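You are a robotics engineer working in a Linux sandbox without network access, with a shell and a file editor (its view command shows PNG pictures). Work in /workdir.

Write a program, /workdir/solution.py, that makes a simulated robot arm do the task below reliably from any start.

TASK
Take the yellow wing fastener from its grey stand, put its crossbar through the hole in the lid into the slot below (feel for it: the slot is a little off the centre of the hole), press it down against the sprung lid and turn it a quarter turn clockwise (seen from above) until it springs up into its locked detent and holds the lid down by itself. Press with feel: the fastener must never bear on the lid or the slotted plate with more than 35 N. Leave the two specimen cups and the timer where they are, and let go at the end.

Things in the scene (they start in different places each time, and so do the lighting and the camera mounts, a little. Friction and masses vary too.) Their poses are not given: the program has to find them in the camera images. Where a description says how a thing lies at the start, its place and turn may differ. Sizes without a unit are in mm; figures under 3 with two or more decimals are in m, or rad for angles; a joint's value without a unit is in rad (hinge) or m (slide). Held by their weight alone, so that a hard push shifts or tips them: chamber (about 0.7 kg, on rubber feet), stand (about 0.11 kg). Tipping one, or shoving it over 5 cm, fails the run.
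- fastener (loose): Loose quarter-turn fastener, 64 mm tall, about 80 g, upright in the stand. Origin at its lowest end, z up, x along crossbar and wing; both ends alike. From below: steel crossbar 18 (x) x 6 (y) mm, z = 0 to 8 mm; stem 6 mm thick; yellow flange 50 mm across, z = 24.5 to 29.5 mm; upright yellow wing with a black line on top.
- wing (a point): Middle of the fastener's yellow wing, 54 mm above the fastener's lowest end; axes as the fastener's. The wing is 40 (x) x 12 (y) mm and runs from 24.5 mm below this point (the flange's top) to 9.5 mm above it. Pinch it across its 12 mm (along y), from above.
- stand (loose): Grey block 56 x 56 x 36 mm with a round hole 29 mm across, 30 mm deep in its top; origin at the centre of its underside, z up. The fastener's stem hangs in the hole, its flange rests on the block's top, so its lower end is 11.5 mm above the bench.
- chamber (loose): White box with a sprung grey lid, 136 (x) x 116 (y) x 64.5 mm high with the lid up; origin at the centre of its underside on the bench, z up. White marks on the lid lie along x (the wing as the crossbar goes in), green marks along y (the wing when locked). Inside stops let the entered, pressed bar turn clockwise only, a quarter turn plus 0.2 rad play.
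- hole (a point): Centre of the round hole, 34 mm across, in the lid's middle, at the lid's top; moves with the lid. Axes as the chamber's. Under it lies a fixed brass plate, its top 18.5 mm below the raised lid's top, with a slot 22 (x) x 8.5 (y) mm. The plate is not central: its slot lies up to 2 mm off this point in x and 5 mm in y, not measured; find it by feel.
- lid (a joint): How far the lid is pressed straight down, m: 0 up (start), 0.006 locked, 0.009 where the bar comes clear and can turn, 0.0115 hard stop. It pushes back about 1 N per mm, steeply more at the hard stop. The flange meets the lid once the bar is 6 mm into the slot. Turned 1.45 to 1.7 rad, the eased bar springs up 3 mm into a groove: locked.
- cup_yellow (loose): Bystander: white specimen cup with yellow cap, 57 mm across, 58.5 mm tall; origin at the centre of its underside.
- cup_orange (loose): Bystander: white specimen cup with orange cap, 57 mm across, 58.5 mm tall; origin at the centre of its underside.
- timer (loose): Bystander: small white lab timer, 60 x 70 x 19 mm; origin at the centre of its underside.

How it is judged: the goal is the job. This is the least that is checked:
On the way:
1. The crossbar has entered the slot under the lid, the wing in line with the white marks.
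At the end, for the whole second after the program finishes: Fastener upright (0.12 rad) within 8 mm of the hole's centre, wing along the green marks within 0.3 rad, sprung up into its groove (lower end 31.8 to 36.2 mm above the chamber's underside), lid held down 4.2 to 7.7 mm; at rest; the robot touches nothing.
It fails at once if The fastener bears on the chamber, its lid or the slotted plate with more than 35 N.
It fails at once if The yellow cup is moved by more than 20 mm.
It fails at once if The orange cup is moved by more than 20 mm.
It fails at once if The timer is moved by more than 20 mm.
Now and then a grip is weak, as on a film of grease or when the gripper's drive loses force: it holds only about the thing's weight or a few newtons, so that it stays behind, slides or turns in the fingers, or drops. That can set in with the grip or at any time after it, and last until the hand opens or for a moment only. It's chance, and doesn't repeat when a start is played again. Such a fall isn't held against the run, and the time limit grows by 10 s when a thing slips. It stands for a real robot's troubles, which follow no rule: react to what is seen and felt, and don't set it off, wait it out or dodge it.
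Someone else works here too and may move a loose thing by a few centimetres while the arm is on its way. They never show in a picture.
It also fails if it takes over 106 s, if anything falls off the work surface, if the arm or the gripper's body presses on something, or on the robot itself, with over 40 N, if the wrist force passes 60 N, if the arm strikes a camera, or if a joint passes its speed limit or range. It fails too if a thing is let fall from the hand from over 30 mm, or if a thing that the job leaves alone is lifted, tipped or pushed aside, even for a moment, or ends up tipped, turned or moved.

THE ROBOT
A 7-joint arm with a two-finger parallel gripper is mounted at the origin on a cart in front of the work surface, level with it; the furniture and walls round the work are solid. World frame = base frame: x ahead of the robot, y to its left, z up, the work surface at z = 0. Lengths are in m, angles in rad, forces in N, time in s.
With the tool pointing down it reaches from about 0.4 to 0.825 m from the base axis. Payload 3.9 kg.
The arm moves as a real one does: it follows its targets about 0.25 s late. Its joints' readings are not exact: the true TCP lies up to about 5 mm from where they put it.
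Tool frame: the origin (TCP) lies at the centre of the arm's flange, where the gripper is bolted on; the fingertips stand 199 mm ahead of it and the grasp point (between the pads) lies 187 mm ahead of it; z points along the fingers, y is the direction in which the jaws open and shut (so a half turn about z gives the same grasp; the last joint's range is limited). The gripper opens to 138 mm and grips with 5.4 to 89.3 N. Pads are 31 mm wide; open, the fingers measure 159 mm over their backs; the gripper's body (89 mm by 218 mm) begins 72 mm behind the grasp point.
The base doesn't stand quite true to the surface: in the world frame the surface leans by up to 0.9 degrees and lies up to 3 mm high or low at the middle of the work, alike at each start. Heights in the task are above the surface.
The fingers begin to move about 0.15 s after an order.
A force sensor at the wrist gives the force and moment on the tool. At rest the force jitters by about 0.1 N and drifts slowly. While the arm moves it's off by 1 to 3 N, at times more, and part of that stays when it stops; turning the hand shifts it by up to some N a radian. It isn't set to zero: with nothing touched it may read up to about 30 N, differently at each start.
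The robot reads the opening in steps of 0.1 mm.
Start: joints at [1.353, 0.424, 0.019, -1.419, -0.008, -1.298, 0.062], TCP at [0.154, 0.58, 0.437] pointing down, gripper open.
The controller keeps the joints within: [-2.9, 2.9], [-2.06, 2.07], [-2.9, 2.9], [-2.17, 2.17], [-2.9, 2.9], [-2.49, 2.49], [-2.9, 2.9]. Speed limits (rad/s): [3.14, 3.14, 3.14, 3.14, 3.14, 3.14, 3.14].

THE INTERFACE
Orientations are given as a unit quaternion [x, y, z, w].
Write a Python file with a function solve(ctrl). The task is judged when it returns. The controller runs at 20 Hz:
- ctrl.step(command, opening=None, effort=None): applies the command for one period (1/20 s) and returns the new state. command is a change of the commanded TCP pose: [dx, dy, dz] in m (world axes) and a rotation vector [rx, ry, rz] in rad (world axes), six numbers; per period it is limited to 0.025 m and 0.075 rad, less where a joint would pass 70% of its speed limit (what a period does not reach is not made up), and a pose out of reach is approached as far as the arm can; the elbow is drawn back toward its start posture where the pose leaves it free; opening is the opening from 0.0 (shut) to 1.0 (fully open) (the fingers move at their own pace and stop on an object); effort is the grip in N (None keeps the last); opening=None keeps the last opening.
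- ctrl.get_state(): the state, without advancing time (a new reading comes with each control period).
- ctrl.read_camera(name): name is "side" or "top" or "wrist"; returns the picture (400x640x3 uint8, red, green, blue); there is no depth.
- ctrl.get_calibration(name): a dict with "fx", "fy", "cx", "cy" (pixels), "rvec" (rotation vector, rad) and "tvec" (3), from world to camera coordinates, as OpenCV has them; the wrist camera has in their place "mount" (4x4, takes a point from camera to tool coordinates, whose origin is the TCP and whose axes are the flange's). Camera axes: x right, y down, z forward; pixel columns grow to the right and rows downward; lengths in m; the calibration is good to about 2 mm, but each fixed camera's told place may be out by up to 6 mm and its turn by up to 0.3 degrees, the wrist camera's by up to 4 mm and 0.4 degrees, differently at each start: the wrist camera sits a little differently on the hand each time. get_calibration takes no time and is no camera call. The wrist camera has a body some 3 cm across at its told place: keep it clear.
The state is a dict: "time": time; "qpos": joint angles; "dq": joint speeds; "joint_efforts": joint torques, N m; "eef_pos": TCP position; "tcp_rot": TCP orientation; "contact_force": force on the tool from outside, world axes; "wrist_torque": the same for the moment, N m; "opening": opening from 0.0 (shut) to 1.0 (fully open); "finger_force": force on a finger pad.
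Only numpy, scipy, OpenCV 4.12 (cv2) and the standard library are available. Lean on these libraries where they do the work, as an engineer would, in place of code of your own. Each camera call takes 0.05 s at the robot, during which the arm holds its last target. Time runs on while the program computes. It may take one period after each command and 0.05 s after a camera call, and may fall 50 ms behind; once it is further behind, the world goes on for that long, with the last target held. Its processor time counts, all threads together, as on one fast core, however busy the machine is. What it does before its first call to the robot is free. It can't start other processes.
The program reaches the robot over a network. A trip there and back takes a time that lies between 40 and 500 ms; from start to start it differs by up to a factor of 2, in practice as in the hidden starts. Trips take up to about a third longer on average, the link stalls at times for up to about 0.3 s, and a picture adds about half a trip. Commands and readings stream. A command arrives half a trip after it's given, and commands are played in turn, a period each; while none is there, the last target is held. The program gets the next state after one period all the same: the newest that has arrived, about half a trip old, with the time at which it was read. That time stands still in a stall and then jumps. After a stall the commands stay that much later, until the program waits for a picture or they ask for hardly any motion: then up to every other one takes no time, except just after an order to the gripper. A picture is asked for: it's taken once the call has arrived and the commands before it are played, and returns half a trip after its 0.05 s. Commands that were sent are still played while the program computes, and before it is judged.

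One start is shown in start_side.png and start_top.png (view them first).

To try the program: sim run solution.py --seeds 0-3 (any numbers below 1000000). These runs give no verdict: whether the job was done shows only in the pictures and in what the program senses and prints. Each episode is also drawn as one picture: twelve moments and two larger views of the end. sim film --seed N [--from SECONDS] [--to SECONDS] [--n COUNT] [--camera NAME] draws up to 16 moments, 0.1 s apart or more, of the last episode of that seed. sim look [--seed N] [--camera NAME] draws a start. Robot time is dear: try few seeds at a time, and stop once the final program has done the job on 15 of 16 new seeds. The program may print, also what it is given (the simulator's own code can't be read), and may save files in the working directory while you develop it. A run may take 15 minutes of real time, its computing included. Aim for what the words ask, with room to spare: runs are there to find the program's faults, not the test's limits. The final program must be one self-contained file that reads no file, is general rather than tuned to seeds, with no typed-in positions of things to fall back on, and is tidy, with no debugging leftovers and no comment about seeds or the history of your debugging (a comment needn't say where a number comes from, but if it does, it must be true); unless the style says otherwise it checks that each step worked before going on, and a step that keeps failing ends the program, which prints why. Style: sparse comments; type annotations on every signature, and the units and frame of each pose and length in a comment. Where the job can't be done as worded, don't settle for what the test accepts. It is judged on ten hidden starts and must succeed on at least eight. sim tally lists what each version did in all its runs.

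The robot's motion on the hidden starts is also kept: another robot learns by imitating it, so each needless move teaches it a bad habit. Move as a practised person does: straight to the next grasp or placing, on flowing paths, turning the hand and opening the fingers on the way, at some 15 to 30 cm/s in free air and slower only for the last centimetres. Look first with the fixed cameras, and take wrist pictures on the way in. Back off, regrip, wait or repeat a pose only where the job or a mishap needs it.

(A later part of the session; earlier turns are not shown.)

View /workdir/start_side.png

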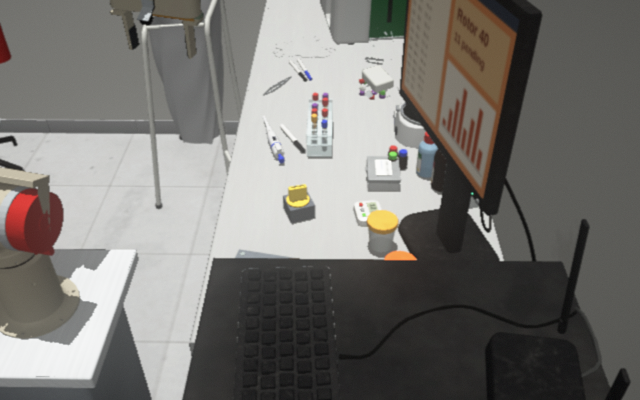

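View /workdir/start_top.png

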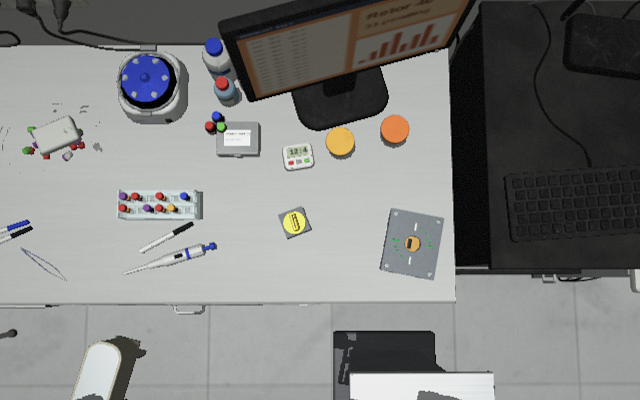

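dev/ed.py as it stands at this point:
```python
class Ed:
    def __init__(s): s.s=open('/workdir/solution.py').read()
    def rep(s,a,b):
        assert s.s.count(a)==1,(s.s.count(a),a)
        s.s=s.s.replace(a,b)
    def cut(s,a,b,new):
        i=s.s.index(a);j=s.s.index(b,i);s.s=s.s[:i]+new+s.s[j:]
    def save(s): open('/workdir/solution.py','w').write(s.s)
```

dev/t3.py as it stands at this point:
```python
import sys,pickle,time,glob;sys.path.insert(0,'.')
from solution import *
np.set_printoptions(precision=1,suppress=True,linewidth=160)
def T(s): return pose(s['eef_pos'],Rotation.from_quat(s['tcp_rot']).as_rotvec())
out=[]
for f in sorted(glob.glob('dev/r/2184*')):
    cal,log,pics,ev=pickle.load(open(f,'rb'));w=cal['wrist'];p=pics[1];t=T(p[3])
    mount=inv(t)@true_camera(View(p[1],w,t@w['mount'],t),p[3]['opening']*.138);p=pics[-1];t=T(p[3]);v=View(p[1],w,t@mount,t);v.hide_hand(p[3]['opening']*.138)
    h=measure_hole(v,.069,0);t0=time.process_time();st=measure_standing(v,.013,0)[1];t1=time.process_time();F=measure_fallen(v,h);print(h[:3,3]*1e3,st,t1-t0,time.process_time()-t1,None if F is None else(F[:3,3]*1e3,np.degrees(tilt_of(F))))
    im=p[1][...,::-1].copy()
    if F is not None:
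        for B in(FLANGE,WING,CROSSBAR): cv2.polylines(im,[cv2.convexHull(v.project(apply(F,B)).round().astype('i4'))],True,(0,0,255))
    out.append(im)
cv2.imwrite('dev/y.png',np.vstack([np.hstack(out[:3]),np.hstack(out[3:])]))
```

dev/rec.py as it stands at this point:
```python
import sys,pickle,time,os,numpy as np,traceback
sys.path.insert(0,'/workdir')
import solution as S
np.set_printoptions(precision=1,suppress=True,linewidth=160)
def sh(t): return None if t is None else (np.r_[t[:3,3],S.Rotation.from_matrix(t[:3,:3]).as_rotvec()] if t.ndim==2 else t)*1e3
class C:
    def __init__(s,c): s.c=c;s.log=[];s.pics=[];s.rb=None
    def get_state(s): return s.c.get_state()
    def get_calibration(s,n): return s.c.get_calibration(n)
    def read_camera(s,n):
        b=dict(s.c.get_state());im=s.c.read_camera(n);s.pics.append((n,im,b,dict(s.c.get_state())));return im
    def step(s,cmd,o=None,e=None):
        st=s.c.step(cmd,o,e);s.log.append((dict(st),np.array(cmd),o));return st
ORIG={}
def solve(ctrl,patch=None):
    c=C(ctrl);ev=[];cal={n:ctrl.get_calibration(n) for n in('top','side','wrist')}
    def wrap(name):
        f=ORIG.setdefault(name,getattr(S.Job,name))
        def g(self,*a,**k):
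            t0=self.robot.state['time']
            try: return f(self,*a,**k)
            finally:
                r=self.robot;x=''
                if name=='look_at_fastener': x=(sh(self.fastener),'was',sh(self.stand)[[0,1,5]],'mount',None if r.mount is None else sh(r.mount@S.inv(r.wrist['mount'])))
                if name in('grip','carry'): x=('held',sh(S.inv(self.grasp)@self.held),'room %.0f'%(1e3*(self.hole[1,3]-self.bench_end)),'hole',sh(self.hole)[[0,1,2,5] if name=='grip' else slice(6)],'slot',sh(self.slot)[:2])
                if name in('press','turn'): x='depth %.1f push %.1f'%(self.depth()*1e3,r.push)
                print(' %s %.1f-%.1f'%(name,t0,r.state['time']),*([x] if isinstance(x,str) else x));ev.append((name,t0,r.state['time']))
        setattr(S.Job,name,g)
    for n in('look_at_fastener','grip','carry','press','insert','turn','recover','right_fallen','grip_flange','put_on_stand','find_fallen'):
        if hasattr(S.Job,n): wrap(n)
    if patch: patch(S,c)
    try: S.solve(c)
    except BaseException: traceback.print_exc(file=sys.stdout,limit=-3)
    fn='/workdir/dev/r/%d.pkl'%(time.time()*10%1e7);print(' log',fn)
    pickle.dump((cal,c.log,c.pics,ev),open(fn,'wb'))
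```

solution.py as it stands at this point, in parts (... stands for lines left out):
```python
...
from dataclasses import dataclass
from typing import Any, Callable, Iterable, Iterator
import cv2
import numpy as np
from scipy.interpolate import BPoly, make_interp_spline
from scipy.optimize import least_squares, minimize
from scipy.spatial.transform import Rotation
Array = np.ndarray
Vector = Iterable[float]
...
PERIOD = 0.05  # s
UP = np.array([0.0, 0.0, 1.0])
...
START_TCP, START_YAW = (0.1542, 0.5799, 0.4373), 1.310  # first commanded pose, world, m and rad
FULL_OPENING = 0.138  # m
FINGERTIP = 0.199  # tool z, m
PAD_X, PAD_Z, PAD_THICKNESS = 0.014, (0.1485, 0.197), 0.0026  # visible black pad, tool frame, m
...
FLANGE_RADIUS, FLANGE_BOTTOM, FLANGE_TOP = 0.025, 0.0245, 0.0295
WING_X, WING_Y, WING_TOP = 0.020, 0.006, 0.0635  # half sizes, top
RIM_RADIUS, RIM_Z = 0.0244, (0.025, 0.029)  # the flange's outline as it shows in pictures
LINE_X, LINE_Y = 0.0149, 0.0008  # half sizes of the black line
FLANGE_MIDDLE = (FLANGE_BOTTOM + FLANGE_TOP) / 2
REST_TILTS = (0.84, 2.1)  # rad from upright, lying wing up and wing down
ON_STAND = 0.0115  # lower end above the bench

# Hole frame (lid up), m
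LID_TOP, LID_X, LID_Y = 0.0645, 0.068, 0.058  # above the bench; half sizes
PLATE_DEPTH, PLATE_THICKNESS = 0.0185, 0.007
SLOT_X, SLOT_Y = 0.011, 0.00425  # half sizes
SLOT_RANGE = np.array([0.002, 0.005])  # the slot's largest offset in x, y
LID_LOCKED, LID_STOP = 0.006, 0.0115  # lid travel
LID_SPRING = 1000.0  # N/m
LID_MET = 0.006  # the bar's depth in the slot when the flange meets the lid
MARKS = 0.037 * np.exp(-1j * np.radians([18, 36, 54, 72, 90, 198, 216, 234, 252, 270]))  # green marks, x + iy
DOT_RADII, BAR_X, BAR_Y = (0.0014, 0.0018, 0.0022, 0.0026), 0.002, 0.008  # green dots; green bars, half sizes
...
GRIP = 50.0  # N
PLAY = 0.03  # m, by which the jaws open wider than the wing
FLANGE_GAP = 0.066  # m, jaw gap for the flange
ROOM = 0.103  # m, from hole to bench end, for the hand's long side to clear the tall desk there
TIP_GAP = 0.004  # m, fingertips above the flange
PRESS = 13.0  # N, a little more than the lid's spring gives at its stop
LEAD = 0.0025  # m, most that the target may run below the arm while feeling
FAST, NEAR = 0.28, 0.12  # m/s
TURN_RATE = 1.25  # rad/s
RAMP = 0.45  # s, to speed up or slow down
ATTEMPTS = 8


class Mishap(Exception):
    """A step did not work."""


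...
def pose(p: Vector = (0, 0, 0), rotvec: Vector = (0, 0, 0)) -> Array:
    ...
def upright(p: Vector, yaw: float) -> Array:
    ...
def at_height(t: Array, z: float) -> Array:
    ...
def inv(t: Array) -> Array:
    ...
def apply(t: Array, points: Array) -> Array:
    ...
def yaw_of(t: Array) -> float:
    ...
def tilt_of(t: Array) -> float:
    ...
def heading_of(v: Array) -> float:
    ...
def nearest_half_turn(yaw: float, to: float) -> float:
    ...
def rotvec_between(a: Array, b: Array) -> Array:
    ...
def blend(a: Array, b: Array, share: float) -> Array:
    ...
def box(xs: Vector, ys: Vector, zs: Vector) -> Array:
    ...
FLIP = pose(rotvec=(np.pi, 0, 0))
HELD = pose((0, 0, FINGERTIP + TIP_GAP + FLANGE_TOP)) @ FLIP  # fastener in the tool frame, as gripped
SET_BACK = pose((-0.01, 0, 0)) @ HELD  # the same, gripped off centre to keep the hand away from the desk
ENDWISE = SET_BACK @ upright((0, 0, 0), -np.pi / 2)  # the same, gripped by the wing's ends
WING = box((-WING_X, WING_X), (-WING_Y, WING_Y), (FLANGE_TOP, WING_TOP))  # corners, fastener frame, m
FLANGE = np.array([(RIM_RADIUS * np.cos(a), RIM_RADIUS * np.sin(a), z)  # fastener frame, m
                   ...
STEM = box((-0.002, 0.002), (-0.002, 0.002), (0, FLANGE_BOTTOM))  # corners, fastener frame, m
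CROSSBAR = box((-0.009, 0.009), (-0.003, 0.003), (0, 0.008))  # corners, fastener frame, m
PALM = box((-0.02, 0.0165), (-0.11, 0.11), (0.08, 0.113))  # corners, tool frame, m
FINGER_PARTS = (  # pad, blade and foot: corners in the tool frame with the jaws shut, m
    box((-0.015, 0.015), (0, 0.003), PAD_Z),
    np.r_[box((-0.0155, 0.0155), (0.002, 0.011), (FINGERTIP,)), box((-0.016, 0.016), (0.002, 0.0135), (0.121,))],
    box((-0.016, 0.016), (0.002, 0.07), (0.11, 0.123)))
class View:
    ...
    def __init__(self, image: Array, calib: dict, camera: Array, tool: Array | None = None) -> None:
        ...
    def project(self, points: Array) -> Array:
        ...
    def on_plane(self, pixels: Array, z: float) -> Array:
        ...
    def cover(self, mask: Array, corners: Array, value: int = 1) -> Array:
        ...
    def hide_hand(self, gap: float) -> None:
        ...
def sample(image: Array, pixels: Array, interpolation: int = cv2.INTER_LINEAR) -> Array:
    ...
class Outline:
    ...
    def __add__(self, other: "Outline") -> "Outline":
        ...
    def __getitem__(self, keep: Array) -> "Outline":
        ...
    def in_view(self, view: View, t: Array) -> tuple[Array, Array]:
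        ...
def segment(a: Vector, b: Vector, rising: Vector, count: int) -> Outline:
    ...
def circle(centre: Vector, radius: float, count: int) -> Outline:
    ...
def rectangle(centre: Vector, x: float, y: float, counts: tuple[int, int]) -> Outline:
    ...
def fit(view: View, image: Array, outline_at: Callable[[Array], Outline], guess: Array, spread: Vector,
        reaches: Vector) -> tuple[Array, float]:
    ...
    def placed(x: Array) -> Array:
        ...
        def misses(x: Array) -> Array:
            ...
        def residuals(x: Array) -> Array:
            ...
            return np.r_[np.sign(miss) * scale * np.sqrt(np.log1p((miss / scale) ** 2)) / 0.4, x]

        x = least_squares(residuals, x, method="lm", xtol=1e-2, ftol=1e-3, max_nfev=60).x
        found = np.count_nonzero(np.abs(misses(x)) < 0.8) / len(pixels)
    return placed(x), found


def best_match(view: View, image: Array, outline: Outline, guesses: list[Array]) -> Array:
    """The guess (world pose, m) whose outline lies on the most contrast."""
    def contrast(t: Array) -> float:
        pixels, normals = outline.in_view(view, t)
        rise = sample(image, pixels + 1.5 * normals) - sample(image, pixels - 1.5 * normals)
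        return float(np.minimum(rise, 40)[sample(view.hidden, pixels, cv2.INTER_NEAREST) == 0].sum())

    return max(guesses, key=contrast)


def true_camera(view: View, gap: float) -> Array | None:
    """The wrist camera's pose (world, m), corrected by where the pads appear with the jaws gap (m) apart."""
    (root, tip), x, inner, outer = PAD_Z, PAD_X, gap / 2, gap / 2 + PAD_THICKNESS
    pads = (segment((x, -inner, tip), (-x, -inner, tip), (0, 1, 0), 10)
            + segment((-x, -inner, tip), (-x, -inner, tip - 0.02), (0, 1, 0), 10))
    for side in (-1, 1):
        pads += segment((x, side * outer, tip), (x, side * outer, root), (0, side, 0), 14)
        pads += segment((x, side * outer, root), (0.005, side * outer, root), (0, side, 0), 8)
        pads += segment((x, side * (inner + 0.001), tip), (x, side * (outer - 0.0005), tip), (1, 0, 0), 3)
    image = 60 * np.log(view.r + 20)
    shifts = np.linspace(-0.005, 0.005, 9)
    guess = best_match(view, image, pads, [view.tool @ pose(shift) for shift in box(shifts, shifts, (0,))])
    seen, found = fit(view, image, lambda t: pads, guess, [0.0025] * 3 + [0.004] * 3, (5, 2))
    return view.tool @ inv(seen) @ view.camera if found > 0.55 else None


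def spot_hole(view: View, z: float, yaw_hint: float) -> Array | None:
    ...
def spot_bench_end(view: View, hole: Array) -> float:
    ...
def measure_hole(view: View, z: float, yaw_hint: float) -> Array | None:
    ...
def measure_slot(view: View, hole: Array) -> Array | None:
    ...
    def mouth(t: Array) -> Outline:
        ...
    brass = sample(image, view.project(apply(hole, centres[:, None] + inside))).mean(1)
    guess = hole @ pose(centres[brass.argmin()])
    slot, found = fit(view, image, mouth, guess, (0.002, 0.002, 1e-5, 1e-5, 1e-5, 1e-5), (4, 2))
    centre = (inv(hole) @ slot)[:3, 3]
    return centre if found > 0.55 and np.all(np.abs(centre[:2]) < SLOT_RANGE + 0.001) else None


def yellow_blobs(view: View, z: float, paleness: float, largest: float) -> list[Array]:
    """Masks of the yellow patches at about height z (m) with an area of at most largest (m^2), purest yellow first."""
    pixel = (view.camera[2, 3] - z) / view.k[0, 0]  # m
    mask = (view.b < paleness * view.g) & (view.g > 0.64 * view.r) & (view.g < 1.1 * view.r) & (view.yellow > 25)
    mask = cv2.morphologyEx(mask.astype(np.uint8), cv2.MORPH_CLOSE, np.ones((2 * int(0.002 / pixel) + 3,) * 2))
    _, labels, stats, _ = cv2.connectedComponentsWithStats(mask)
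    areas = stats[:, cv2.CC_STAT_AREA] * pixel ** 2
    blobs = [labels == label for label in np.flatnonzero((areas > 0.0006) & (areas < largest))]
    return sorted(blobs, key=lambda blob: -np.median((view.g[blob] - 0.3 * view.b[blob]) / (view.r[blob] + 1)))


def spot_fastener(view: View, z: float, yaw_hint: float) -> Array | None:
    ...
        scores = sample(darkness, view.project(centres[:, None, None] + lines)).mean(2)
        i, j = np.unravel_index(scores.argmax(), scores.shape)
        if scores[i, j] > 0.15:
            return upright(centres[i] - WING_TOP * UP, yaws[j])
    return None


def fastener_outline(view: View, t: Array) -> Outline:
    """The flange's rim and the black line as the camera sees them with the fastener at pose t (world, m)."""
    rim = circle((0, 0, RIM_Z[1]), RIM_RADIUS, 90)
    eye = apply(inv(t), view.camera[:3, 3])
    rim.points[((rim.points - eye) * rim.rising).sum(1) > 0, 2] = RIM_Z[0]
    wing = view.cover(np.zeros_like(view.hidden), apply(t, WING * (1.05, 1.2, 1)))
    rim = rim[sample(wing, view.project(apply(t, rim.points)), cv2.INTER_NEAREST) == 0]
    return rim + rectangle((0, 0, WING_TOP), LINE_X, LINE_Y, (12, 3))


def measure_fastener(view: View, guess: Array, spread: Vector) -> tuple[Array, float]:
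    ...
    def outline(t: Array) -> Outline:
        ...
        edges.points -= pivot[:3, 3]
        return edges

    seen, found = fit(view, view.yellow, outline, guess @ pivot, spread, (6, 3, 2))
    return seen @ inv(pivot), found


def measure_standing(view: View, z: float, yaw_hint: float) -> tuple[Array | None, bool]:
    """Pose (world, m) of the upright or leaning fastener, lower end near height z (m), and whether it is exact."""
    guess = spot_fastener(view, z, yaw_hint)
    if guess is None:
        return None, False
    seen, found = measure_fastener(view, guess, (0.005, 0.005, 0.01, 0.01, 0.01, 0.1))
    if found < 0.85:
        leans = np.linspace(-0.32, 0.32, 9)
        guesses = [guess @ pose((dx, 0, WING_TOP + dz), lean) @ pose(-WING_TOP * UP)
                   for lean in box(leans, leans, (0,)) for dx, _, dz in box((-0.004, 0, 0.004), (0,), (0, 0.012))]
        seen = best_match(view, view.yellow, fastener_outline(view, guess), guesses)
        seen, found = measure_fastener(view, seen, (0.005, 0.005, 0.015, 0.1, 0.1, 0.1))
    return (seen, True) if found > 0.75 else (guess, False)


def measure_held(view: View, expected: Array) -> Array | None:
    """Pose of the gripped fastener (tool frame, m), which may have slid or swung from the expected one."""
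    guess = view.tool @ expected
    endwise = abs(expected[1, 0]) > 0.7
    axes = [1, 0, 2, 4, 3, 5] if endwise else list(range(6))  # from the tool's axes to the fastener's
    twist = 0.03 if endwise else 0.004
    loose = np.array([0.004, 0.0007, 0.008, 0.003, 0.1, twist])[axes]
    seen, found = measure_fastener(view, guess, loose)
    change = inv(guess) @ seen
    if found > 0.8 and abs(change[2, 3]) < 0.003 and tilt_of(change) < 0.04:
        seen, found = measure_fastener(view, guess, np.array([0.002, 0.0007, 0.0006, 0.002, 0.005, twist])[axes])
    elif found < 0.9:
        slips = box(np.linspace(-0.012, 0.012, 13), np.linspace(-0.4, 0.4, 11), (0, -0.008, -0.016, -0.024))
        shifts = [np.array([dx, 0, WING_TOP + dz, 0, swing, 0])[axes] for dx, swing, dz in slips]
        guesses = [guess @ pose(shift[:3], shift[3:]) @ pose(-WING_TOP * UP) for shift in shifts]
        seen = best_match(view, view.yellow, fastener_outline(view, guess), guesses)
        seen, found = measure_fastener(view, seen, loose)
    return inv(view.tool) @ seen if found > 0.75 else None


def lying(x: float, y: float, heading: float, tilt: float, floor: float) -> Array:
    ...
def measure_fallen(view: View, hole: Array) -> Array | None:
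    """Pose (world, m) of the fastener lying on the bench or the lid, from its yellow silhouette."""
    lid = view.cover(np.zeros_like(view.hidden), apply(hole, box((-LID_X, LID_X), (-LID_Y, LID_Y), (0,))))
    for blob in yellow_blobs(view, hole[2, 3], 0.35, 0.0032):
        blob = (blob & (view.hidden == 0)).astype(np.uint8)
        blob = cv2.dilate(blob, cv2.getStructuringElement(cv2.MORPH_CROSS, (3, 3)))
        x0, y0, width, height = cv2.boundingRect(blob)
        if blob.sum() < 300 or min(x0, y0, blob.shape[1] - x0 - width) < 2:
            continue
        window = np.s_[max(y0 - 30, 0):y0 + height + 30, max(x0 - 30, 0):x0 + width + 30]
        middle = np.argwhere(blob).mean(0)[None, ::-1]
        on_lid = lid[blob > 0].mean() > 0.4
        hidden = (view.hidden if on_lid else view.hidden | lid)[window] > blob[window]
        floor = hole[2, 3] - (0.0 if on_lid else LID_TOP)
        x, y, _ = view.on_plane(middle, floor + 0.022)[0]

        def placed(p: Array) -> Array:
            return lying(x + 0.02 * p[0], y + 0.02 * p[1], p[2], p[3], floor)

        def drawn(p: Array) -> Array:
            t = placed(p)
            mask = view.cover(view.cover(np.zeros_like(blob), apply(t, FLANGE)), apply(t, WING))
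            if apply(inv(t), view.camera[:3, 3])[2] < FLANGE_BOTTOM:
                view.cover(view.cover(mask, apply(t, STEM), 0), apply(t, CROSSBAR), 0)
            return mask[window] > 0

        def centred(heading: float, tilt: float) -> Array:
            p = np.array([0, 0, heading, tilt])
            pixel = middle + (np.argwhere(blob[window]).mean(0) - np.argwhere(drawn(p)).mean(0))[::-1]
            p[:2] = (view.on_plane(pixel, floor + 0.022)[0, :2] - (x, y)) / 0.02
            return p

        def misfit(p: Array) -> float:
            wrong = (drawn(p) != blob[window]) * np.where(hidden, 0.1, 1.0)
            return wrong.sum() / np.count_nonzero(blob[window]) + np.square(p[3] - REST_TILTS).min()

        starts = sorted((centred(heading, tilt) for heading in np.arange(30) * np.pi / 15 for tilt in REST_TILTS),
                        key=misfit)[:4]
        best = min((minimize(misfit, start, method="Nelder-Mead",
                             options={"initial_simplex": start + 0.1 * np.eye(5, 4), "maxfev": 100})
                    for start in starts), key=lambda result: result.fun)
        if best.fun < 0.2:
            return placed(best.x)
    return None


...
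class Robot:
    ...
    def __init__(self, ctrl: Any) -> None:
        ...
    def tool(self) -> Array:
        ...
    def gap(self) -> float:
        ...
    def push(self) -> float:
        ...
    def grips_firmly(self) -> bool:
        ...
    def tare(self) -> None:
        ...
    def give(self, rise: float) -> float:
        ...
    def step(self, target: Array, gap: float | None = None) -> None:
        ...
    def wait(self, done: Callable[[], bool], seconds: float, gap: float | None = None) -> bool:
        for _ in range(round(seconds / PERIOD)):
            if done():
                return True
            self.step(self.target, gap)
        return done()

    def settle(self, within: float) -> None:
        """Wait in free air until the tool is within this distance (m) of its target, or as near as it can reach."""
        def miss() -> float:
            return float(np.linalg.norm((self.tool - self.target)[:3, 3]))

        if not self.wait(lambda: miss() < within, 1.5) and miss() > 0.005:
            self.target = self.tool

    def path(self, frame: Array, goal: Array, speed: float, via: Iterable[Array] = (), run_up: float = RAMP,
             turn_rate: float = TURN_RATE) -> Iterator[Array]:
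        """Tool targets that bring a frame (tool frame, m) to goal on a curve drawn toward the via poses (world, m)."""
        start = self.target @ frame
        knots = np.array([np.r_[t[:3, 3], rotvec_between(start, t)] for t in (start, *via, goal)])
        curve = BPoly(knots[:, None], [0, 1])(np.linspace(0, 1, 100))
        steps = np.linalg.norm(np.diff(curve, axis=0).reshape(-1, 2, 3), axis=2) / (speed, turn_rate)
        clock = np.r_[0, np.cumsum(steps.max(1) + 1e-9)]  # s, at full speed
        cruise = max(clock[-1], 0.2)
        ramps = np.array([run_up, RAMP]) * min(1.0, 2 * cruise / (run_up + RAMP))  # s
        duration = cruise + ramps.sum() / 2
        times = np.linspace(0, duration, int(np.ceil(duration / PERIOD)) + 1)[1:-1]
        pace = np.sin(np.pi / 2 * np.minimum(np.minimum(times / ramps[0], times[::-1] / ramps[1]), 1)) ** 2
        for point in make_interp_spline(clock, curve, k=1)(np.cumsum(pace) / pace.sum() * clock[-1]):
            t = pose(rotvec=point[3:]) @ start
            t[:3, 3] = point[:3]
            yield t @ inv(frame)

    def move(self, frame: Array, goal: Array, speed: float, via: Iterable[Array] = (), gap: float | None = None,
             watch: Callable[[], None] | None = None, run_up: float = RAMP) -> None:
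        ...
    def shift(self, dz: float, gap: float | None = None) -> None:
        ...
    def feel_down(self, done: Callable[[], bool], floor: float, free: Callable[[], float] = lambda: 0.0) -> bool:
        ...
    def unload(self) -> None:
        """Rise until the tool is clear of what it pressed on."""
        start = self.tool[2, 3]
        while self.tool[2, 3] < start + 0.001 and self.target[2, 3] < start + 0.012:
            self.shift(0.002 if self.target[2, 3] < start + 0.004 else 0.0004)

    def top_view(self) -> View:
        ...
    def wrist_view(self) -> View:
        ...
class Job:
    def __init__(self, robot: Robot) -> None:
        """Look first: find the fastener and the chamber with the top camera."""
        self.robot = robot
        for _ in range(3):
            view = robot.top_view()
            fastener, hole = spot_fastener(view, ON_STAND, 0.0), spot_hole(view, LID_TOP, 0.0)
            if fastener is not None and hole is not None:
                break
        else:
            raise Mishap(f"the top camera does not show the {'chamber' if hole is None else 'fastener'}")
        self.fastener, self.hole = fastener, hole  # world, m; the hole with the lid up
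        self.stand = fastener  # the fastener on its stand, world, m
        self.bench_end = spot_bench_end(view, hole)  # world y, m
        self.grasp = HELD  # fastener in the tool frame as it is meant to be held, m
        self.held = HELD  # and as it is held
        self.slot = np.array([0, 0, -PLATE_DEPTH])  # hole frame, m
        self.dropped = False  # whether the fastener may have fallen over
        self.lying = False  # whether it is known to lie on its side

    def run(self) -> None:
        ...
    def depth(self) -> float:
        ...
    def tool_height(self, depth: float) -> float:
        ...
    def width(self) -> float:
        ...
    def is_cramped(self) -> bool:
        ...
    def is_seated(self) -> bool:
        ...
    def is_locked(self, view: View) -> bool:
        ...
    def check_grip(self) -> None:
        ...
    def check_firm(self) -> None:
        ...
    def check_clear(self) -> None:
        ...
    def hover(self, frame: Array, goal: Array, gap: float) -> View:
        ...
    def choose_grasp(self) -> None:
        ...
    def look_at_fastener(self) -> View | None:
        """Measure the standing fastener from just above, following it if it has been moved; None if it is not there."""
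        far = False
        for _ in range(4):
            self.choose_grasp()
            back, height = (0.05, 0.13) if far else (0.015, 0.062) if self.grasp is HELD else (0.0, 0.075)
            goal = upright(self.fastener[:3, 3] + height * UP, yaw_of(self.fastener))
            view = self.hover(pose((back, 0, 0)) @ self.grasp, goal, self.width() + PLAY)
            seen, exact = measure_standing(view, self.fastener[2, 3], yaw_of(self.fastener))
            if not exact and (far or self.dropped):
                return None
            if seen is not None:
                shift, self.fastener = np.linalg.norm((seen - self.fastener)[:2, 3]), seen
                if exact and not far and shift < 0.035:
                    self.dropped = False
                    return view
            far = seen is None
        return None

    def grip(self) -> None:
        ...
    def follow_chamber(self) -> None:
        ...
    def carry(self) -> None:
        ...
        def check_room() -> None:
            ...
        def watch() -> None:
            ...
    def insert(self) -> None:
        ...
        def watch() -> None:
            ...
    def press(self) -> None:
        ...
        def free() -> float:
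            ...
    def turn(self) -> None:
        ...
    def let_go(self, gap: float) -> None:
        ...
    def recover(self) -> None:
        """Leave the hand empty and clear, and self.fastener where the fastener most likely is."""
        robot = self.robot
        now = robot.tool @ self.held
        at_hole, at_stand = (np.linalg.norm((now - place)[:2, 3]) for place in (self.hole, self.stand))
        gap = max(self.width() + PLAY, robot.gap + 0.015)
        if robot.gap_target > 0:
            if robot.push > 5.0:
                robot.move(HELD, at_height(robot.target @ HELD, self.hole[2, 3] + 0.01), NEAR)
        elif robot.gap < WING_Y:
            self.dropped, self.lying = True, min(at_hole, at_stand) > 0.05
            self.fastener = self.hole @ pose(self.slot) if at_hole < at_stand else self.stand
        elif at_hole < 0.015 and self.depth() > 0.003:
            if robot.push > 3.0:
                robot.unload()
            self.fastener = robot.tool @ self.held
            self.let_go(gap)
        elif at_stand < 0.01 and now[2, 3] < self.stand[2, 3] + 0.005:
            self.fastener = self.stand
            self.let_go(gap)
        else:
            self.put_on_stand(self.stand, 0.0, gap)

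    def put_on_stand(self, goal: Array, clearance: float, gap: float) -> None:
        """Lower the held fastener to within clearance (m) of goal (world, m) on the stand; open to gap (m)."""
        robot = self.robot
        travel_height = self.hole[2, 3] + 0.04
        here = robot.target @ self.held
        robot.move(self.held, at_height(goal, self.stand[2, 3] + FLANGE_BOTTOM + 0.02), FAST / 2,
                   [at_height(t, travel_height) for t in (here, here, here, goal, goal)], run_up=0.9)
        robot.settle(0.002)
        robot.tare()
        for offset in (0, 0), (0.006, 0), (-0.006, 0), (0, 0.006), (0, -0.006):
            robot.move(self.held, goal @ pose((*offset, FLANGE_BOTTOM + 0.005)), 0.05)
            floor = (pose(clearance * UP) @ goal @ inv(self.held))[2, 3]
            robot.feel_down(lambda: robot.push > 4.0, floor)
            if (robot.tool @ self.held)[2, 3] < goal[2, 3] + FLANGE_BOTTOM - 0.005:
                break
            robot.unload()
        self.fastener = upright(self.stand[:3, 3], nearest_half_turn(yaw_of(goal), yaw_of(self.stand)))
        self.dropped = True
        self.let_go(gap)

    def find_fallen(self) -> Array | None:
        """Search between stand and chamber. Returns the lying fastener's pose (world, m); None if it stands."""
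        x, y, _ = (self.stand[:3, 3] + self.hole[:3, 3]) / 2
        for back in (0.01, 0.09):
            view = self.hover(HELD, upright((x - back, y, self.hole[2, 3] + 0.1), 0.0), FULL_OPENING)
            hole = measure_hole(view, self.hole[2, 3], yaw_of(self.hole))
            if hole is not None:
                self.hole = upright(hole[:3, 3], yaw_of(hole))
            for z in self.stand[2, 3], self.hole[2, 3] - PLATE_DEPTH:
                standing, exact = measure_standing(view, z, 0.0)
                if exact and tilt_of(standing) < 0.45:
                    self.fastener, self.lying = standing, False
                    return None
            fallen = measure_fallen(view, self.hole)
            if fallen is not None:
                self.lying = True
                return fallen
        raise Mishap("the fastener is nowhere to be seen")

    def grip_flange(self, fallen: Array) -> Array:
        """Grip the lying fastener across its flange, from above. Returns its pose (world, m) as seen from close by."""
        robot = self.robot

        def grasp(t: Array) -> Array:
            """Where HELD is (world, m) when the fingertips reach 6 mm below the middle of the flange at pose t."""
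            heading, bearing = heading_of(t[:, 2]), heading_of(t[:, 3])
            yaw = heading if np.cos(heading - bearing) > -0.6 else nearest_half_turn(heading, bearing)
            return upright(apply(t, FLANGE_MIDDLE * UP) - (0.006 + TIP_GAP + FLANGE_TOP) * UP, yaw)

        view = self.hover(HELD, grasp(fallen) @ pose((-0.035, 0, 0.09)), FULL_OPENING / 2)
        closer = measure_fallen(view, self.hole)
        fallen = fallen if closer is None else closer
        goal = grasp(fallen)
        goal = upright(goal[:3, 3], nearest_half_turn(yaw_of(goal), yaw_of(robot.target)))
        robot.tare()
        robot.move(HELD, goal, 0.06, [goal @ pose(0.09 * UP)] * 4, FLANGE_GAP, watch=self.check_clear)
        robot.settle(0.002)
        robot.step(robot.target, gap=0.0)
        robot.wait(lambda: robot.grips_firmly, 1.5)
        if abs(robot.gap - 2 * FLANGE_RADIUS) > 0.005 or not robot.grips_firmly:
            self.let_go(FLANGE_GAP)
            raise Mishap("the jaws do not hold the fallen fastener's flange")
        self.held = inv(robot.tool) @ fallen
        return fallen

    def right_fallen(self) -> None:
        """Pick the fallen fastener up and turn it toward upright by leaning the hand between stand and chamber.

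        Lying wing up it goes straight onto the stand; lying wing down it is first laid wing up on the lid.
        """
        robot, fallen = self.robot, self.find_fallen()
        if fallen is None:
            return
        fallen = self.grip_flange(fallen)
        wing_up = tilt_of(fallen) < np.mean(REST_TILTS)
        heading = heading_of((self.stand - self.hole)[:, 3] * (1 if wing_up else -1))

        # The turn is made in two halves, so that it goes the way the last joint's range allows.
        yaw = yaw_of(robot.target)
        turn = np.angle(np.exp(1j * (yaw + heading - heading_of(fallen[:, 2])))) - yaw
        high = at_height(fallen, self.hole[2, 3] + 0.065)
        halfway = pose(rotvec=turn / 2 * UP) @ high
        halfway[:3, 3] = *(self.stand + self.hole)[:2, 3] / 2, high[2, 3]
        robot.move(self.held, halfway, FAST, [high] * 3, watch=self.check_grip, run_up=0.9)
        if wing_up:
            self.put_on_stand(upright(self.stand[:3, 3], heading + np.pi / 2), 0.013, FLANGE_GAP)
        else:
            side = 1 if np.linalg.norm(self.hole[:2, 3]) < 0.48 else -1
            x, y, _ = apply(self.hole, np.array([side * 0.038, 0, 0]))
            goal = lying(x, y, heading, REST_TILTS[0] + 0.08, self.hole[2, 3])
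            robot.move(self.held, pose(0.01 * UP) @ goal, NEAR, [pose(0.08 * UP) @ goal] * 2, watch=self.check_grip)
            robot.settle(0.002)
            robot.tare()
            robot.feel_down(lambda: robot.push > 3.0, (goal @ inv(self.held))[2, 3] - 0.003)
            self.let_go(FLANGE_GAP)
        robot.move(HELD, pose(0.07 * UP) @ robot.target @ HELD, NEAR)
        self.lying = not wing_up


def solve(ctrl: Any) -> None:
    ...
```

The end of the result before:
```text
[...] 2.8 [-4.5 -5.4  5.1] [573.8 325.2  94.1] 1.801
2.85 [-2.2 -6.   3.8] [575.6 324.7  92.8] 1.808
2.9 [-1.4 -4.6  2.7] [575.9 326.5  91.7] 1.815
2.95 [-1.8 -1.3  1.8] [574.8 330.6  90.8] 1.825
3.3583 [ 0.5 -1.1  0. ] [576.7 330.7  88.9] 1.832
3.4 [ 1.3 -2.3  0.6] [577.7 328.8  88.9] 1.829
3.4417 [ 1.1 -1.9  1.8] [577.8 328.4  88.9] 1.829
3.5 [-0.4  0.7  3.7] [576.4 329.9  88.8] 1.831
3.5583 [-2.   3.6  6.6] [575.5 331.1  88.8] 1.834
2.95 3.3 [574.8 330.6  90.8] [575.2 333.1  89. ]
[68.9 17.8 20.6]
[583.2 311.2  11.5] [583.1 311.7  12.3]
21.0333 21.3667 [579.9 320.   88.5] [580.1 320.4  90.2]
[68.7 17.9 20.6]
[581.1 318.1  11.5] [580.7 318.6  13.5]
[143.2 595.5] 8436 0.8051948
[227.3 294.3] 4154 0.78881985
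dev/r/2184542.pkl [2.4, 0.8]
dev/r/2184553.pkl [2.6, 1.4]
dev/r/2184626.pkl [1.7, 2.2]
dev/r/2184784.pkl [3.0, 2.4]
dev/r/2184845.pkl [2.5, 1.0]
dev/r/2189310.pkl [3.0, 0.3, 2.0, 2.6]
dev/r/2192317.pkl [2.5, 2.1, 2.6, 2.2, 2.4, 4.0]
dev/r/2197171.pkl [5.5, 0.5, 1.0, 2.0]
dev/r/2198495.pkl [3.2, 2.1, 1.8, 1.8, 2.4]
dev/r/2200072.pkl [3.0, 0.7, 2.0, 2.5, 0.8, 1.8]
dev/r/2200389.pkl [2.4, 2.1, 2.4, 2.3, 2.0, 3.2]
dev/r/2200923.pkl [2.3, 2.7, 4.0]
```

```bash
cd /workdir; cat > dev/e10.py <<'E'
from ed import Ed
e=Ed()
e.cut("def best_match","def true_camera",'''def best_match(view: View, image: Array, outline: Outline, guess: Array, variants: list[Array]) -> Array:
    """The variant of guess (world poses, m) whose outline lies on the most contrast."""
    poses, normals = np.array(variants), outline.in_view(view, guess)[1]
    pixels = view.project(outline.points @ poses[:, :3, :3].transpose(0, 2, 1) + poses[:, None, :3, 3])
    rise = sample(image, pixels + 2 * normals) - sample(image, pixels - 2 * normals)
    return poses[(np.minimum(rise, 40) * (sample(view.hidden, pixels, cv2.INTER_NEAREST) == 0)).sum(1).argmax()]


''')
e.rep("guess = best_match(view, image, pads, [view.tool","guess = best_match(view, image, pads, view.tool, [view.tool")
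e.cut("def yellow_blobs","def fastener_outline",'''def yellow_blobs(view: View, z: float, paleness: float) -> list[Array]:
    """Masks of the yellow patches of about the fastener's size at height z (m); paleness bounds blue over green."""
    pixel = (view.camera[2, 3] - z) / view.k[0, 0]  # m
    mask = (view.b < paleness * view.g) & (view.g > 0.64 * view.r) & (view.g < 1.1 * view.r) & (view.yellow > 25)
    mask = cv2.morphologyEx(mask.astype(np.uint8), cv2.MORPH_CLOSE, np.ones((2 * int(0.002 / pixel) + 3,) * 2))
    _, labels, stats, _ = cv2.connectedComponentsWithStats(mask)
    areas = stats[:, cv2.CC_STAT_AREA] * pixel ** 2  # m^2
    smallest = 0.0013 if view.tool is None else 0.0006  # the fingers may hide part of it
    return [labels == label for label in np.flatnonzero((areas > smallest) & (areas < 0.0032))]


def spot_fastener(view: View, expected: Array, within: float) -> Array | None:
    """Rough pose of the upright fastener within this distance of the expected one (world, m), by its black line."""
    top = expected[2, 3] + WING_TOP
    pixel = (view.camera[2, 3] - top) / view.k[0, 0]  # m
    groove = cv2.morphologyEx(view.r, cv2.MORPH_BLACKHAT, np.ones((2 * int(0.0015 / pixel) + 3,) * 2))
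    yaws = yaw_of(expected) + np.radians(np.arange(-90, 90, 3))
    lines = np.c_[np.cos(yaws), np.sin(yaws), 0 * yaws][:, None] * np.linspace(-LINE_X, LINE_X, 15)[:, None]
    best, best_score = None, 0.15
    for blob in yellow_blobs(view, top, 0.7):
        darkness = groove / (groove + view.r + 1) * cv2.erode(blob.astype(np.uint8), np.ones((3, 3)))
        rows, cols = np.nonzero(darkness > max(0.5 * darkness.max(), 0.1))
        if len(rows) < 6:
            continue
        centres = view.on_plane(np.c_[cols, rows][::len(rows) // 80 + 1], top)
        scores = sample(darkness, view.project(centres[:, None, None] + lines)).mean(2)
        i, j = np.unravel_index(scores.argmax(), scores.shape)
        if scores[i, j] > best_score and np.linalg.norm(centres[i, :2] - expected[:2, 3]) < within:
            best, best_score = upright(centres[i] - WING_TOP * UP, yaws[j]), scores[i, j]
    return best


''')
e.cut("def measure_standing","def measure_held",'''def measure_standing(view: View, expected: Array) -> tuple[Array | None, bool]:
    """Pose of the upright or leaning fastener near the expected one (world, m), and whether it is exact."""
    guess = spot_fastener(view, expected, 0.07)
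    if guess is None:
        return None, False
    seen, found = measure_fastener(view, guess, (0.005, 0.005, 0.01, 0.01, 0.01, 0.1))
    if found < 0.85:
        sight = apply(inv(guess), view.camera[:3, 3]) - WING_TOP * UP
        tops = [(dx, 0, WING_TOP) + dz * sight / sight[2] for dx in np.arange(-3, 4) * 0.002 for dz in (-0.01, 0, 0.01)]
        leans = np.linspace(-0.32, 0.32, 11)
        variants = [guess @ pose(top, lean) @ pose(-WING_TOP * UP) for lean in box(leans, leans, (0,)) for top in tops]
        seen = best_match(view, view.yellow, fastener_outline(view, guess), guess, variants)
        seen, found = measure_fastener(view, seen, (0.005, 0.005, 0.015, 0.1, 0.1, 0.1))
    return (seen, True) if found > 0.75 and tilt_of(seen) < 0.45 else (guess, False)


''')
e.cut("        slips = box(","        seen, found = measure_fastener(view, seen, loose)",'''        slips = box(np.linspace(-0.012, 0.012, 25), np.linspace(-0.4, 0.4, 17), np.linspace(-0.024, 0, 5))
        shifts = [np.array([dx, 0, WING_TOP + dz, 0, swing, 0])[axes] for dx, swing, dz in slips]
        variants = [guess @ pose(shift[:3], shift[3:]) @ pose(-WING_TOP * UP) for shift in shifts]
        seen = best_match(view, view.yellow, fastener_outline(view, guess), guess, variants)
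''')
e.rep("    for blob in yellow_blobs(view, hole[2, 3], 0.35, 0.0032):","    fallen, least = None, 0.2\n    for blob in yellow_blobs(view, hole[2, 3], 0.35):")
e.rep('''        if best.fun < 0.2:
            return placed(best.x)
    return None''','''        if best.fun < least and np.count_nonzero(blob) > 0.6 * np.count_nonzero(drawn(best.x)):
            fallen, least = placed(best.x), best.fun
    return fallen''')
e.rep("            fastener, hole = spot_fastener(view, ON_STAND, 0.0), spot_hole(view, LID_TOP, 0.0)","            fastener, hole = spot_fastener(view, pose(ON_STAND * UP), np.inf), spot_hole(view, LID_TOP, 0.0)")
e.rep("measure_standing(view, self.fastener[2, 3], yaw_of(self.fastener))","measure_standing(view, self.fastener)")
e.rep('''            for z in self.stand[2, 3], self.hole[2, 3] - PLATE_DEPTH:
                standing, exact = measure_standing(view, z, 0.0)
                if exact and tilt_of(standing) < 0.45:''','''            for place in self.stand, self.hole @ pose(self.slot):
                standing, exact = measure_standing(view, place)
                if exact:''')
e.cut("    def settle(self","    def path(self",'''    def settle(self, within: float) -> None:
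        """Wait in free air until the hand stays within this distance (m) of its target, or as near as it can reach."""
        misses = []

        def calm() -> bool:
            off = (self.tool @ HELD - self.target @ HELD)[:3, 3]
            misses.append(np.linalg.norm(np.r_[off, 0.05 * rotvec_between(self.tool, self.target)]))
            return len(misses) > 2 and max(misses[-3:-1]) < 2 * within and misses[-1] < within

        if not self.wait(calm, 2.0):
            self.target = self.tool

''')
e.rep("self.shift(0.002 if self.target[2, 3] < start + 0.004 else 0.0004)","self.shift(np.clip(start + 0.005 - self.target[2, 3], 0.0004, 0.015))")
e.rep('''        if robot.gap_target > 0:
            if robot.push > 5.0:
                robot.move(HELD, at_height(robot.target @ HELD, self.hole[2, 3] + 0.01), NEAR)
        elif robot.gap < WING_Y:''','''        if robot.push > 3.0 and robot.gap > WING_Y:
            robot.unload()
        if robot.gap_target > 0:
            robot.move(HELD, at_height(robot.target @ HELD, max(now[2, 3], self.hole[2, 3] + 0.01)), NEAR)
        elif robot.gap < WING_Y:''')
e.rep('''        elif at_hole < 0.015 and self.depth() > 0.003:
            if robot.push > 3.0:
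                robot.unload()
''','''        elif at_hole < 0.015 and self.depth() > 0.002:
''')
e.rep("            robot.feel_down(lambda: robot.push > 4.0, floor)","            inside = floor - clearance + FLANGE_BOTTOM - 0.006  # tool's world z with the bar in the stand's hole, m\n            robot.feel_down(lambda: robot.push > 4.0, floor,\n                            lambda: robot.tool[2, 3] - floor - 0.003 if robot.tool[2, 3] < inside else 0.0)")
e.rep("            if (robot.tool @ self.held)[2, 3] < goal[2, 3] + FLANGE_BOTTOM - 0.005:","            if robot.tool[2, 3] < inside:")
e.rep("    def grip_flange",'''    def pull_clear(self, fallen: Array) -> bool:
        """If the chamber or the stand leaves the fingers no room beside the flange, drag the fastener away from it."""
        robot, middle = self.robot, apply(fallen, (FLANGE_MIDDLE + 0.008) * UP)
        floor = apply(fallen, FLANGE)[:, 2].min()
        sideways = upright(apply(fallen, FLANGE_MIDDLE * UP), heading_of(fallen[:, 2]))
        fingers = apply(sideways, box((-0.018, 0.018), (-0.048, -0.03, 0.03, 0.048), (0,)))
        stand = upright(self.stand[:3, 3], heading_of(middle - self.stand[:3, 3]))
        for block, half in (self.hole, np.array([LID_X, LID_Y])), (stand, np.full(2, STAND_HALF)):
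            if floor > self.hole[2, 3] - 0.01 or not np.all(np.abs(apply(inv(block), fingers)[:, :2]) < half, 1).any():
                continue
            p = apply(inv(block), middle)
            axis = int((np.abs(p[:2]) - half).argmax())
            away = block[:3, axis] * np.sign(p[axis])
            spot = middle + away * max(0.0, half[axis] + 0.021 - abs(p[axis]))
            yaw = nearest_half_turn(heading_of(away), 0.0)
            goal = upright((*spot[:2], floor + 0.01 - TIP_GAP - FLANGE_TOP), yaw)
            robot.move(HELD, pose(0.09 * UP) @ goal, FAST, gap=FLANGE_GAP + 0.02)
            robot.settle(0.002)
            robot.tare()
            robot.move(HELD, goal, 0.05, watch=self.check_clear)
            robot.settle(0.002)
            robot.step(robot.target, gap=0.0)
            robot.wait(lambda: robot.grips_firmly, 1.5)
            robot.move(HELD, pose(0.035 * away + 0.003 * UP) @ goal, 0.06)
            robot.settle(0.004)
            self.let_go(FLANGE_GAP + 0.02)
            return True
        return False

    def grip_flange''')
e.rep("        if fallen is None:\n            return\n","        if fallen is None or self.pull_clear(fallen):\n            return\n")
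e.rep("# Hole frame (lid up), m","STAND_HALF = 0.036  # the stand's half size, allowing for its turn\n\n# Hole frame (lid up), m")
e.rep("above the bench\n\nSTAND_HALF","above the bench\nSTAND_HALF")
e.rep("ATTEMPTS = 8","ATTEMPTS = 9")
e.save()
E
python3 dev/e10.py; sed -i "s/'right_fallen',/'right_fallen','pull_clear',/" dev/rec.py
cat > dev/t5.py <<'E'
import sys,pickle,glob,time;sys.path.insert(0,'.')
from solution import *
np.set_printoptions(precision=1,suppress=True,linewidth=160)
def T(s): return pose(s['eef_pos'],Rotation.from_quat(s['tcp_rot']).as_rotvec())
def sh(t): return None if t is None else np.r_[t[:3,3],Rotation.from_matrix(t[:3,:3]).as_rotvec()]*1e3
rng=np.random.default_rng(0)
for f in sorted(glob.glob('dev/r/*')):
    cal,log,pics,ev=pickle.load(open(f,'rb'));w=cal['wrist'];c=cal['top'];v=View(pics[0][1],c,inv(pose(c['tvec'],c['rvec'])));top=spot_fastener(v,pose(ON_STAND*UP),np.inf)
    p=pics[1];t=T(p[3]);g=p[3]['opening']*.138;v=View(p[1],w,t@w['mount'],t);v.camera=true_camera(v,g);mount=inv(t)@v.camera;v.hide_hand(g);F,ex=measure_standing(v,top)
    print(f[-11:],sh(top)[[0,1,5]],ex,sh(F)[[0,1,2,5]],end=' ')
    for p in pics:
        g=p[3]['opening']*.138
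        if p[0]=='wrist' and p[3]['finger_force']>10:
            t=T(p[3]);v=View(p[1],w,t@mount,t);v.hide_hand(g);H=ENDWISE if g>.03 else HELD;a=measure_held(v,H);print(None if a is None else sh(inv(H)@a),end=' ')
            for k in range(2):
                t0=time.process_time();d=pose((rng.uniform(-.007,.007),0,-rng.uniform(0,.018)))@pose((0,0,.17),(0,rng.uniform(-.15,.15),0))@pose((0,0,-.17));b=measure_held(v,d@a)
                print('|',None if b is None else sh(inv(a)@b)[[0,1,2,4 if H is HELD else 3]],end=' ')
            break
    print()
E
python3 dev/t5.py; python3 dev/t3.py 2>&1 | tail -3
```

```text
2176172.pkl [555.9 370.7   0. ] True [551.2 373.3  12.7 -18.1] [ 0.3 -0.2 -0.7  0.1 -0.8  0.2] | [-0.  -0.  -0.2 -1.2] | [-0.  -0.  -0.3 -1.5] 
2179468.pkl [ 468.8  303.2 -209.4] True [ 466.8  318.6   13.4 -232.7] [ 0.2 -0.  -0.7  1.  -0.3  1.6] | [ 0.   0.  -0.2 -1.6] | [-0.   0.  -0.2 -1.3] 
2180605.pkl [ 468.8  303.2 -209.4] True [ 466.8  318.6   13.4 -232.7] [ 0.3  0.  -0.3  0.9 -0.3  1.7] | [ 0.   0.  -0.2 -1.4] | [ 0.   0.  -0.  -0.1] 
2181442.pkl [449.5 356.1 890.1] True [451.8 358.9  11.6 892.8] [ 0.1  0.2 -0.5  2.   5.7  0.8] | [-0.1  0.1 -0.   2.9] | [-0.1  0.1  0.   2.7] 
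2181464.pkl [375.6 382.1 785.4] True [371.4 391.   12.8 784.4] [-0.3 -0.  -0.7  1.9  2.2  0.9] | [-0.1  0.1 -0.3 -0.2] | [  1.4  -0.   -0.2 -51.6] 
2181521.pkl [452.4 336.6   0. ] True [447.4 346.3  13.4 -61.1] [ 1.4 -0.1 -1.   1.  -1.5  1.3] | [-0.   0.1 -0.5 -2.9] | [-0.   0.  -0.5 -2.7] 
2181532.pkl [527.5 313.5  52.4] True [530.  325.6  12.3  89.3] [ 0.8 -0.1 -0.3  0.2 -0.7  1.1] | [  1.7  -0.1   0.5 -53.6] | [-0.  -0.  -0.2 -0.8] 
2182072.pkl [ 545.4  312.2 -261.8] True [ 547.4  325.    13.2 -256.6] 
2182128.pkl [502.1 418.8 209.4] True [493.9 429.4  10.3 215.5] [-0.4  0.4 -0.1  1.7  4.1 -1.7] | [-0.3  0.1  0.7 13.8] | [-0.3  0.1  0.7 13.9] 
2182180.pkl [501.2 393.2 523.6] True [503.2 395.8  13.6 571.8] [ 0.4 -0.1 -1.5  1.5  0.7 -0.6] | [-0.1  0.1 -0.9 -3. ] | [-0.1  0.1 -0.9 -3.2] 
2182219.pkl [544.8 278.4   0. ] True [552.6 282.2  14.4 -76.6] [ 0.1 -0.1 -0.5 -0.5  3.1 -0.2] | [  1.5  -0.1   0.4 -46.8] | [-0.1 -0.  -0.2  0.7] 
2184534.pkl [475.2 397.9 314.2] True [473.1 408.6  12.6 345.1] 
2184542.pkl [529.1 322.   52.4] True [532.3 328.9  13.4  97.8] 
2184553.pkl [579.  321.8 261.8] True [580.8 318.5  13.4 252.9] 
2184626.pkl [459.5 404.6 733. ] True [455.1 411.9  12.1 744.5] 
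2184784.pkl [485.5 331.8   0. ] True [491.2 338.6  13.7  12.6] 
2184845.pkl [543.2 302.2 418.9] True [546.3 310.9  12.2 395.7] 
2189310.pkl [485.5 331.8   0. ] True [491.2 338.6  13.6  12.7] [-0.3 -0.  -0.1  0.4  1.3 -1.8] | [-0.   0.   0.2  1.5] | [-0.   0.   0.1  0.9] 
2192317.pkl [543.2 302.2 418.9] True [546.3 310.9  12.1 402.8] 
2197171.pkl [543.2 302.2 418.9] True [546.7 309.2  12.9 404.9] [-0.2  3.2  0.1 -5.9  2.5  0.7] | [-0.1 -0.  -0.1  0. ] | [-0.1 -0.  -0.2  1.7] 
2198495.pkl [579.  321.8 261.8] True [583.1 311.7  12.3 250.9] None     h=measure_hole(v,.069,0);t0=time.process_time();st=measure_standing(v,.013,0)[1];t1=time.process_time();F=measure_fallen(v,h);print(h[:3,3]*1e3,st,t1-t0,time.process_time()-t1,None if F is None else(F[:3,3]*1e3,np.degrees(tilt_of(F))))
                                                       ~~~~~~~~~~~~~~~~^^^^^^^^^^
TypeError: measure_standing() takes 2 positional arguments but 3 were given
Traceback (most recent call last):
  File "/workdir/dev/t5.py", line 16, in <module>
    t0=time.process_time();d=pose((rng.uniform(-.007,.007),0,-rng.uniform(0,.018)))@pose((0,0,.17),(0,rng.uniform(-.15,.15),0))@pose((0,0,-.17));b=measure_held(v,d@a)
                                                                                                                                                                  ~^~
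ValueError: matmul: Input operand 1 does not have enough dimensions (has 0, gufunc core with signature (n?,k),(k,m?)->(n?,m?) requires 1)
```

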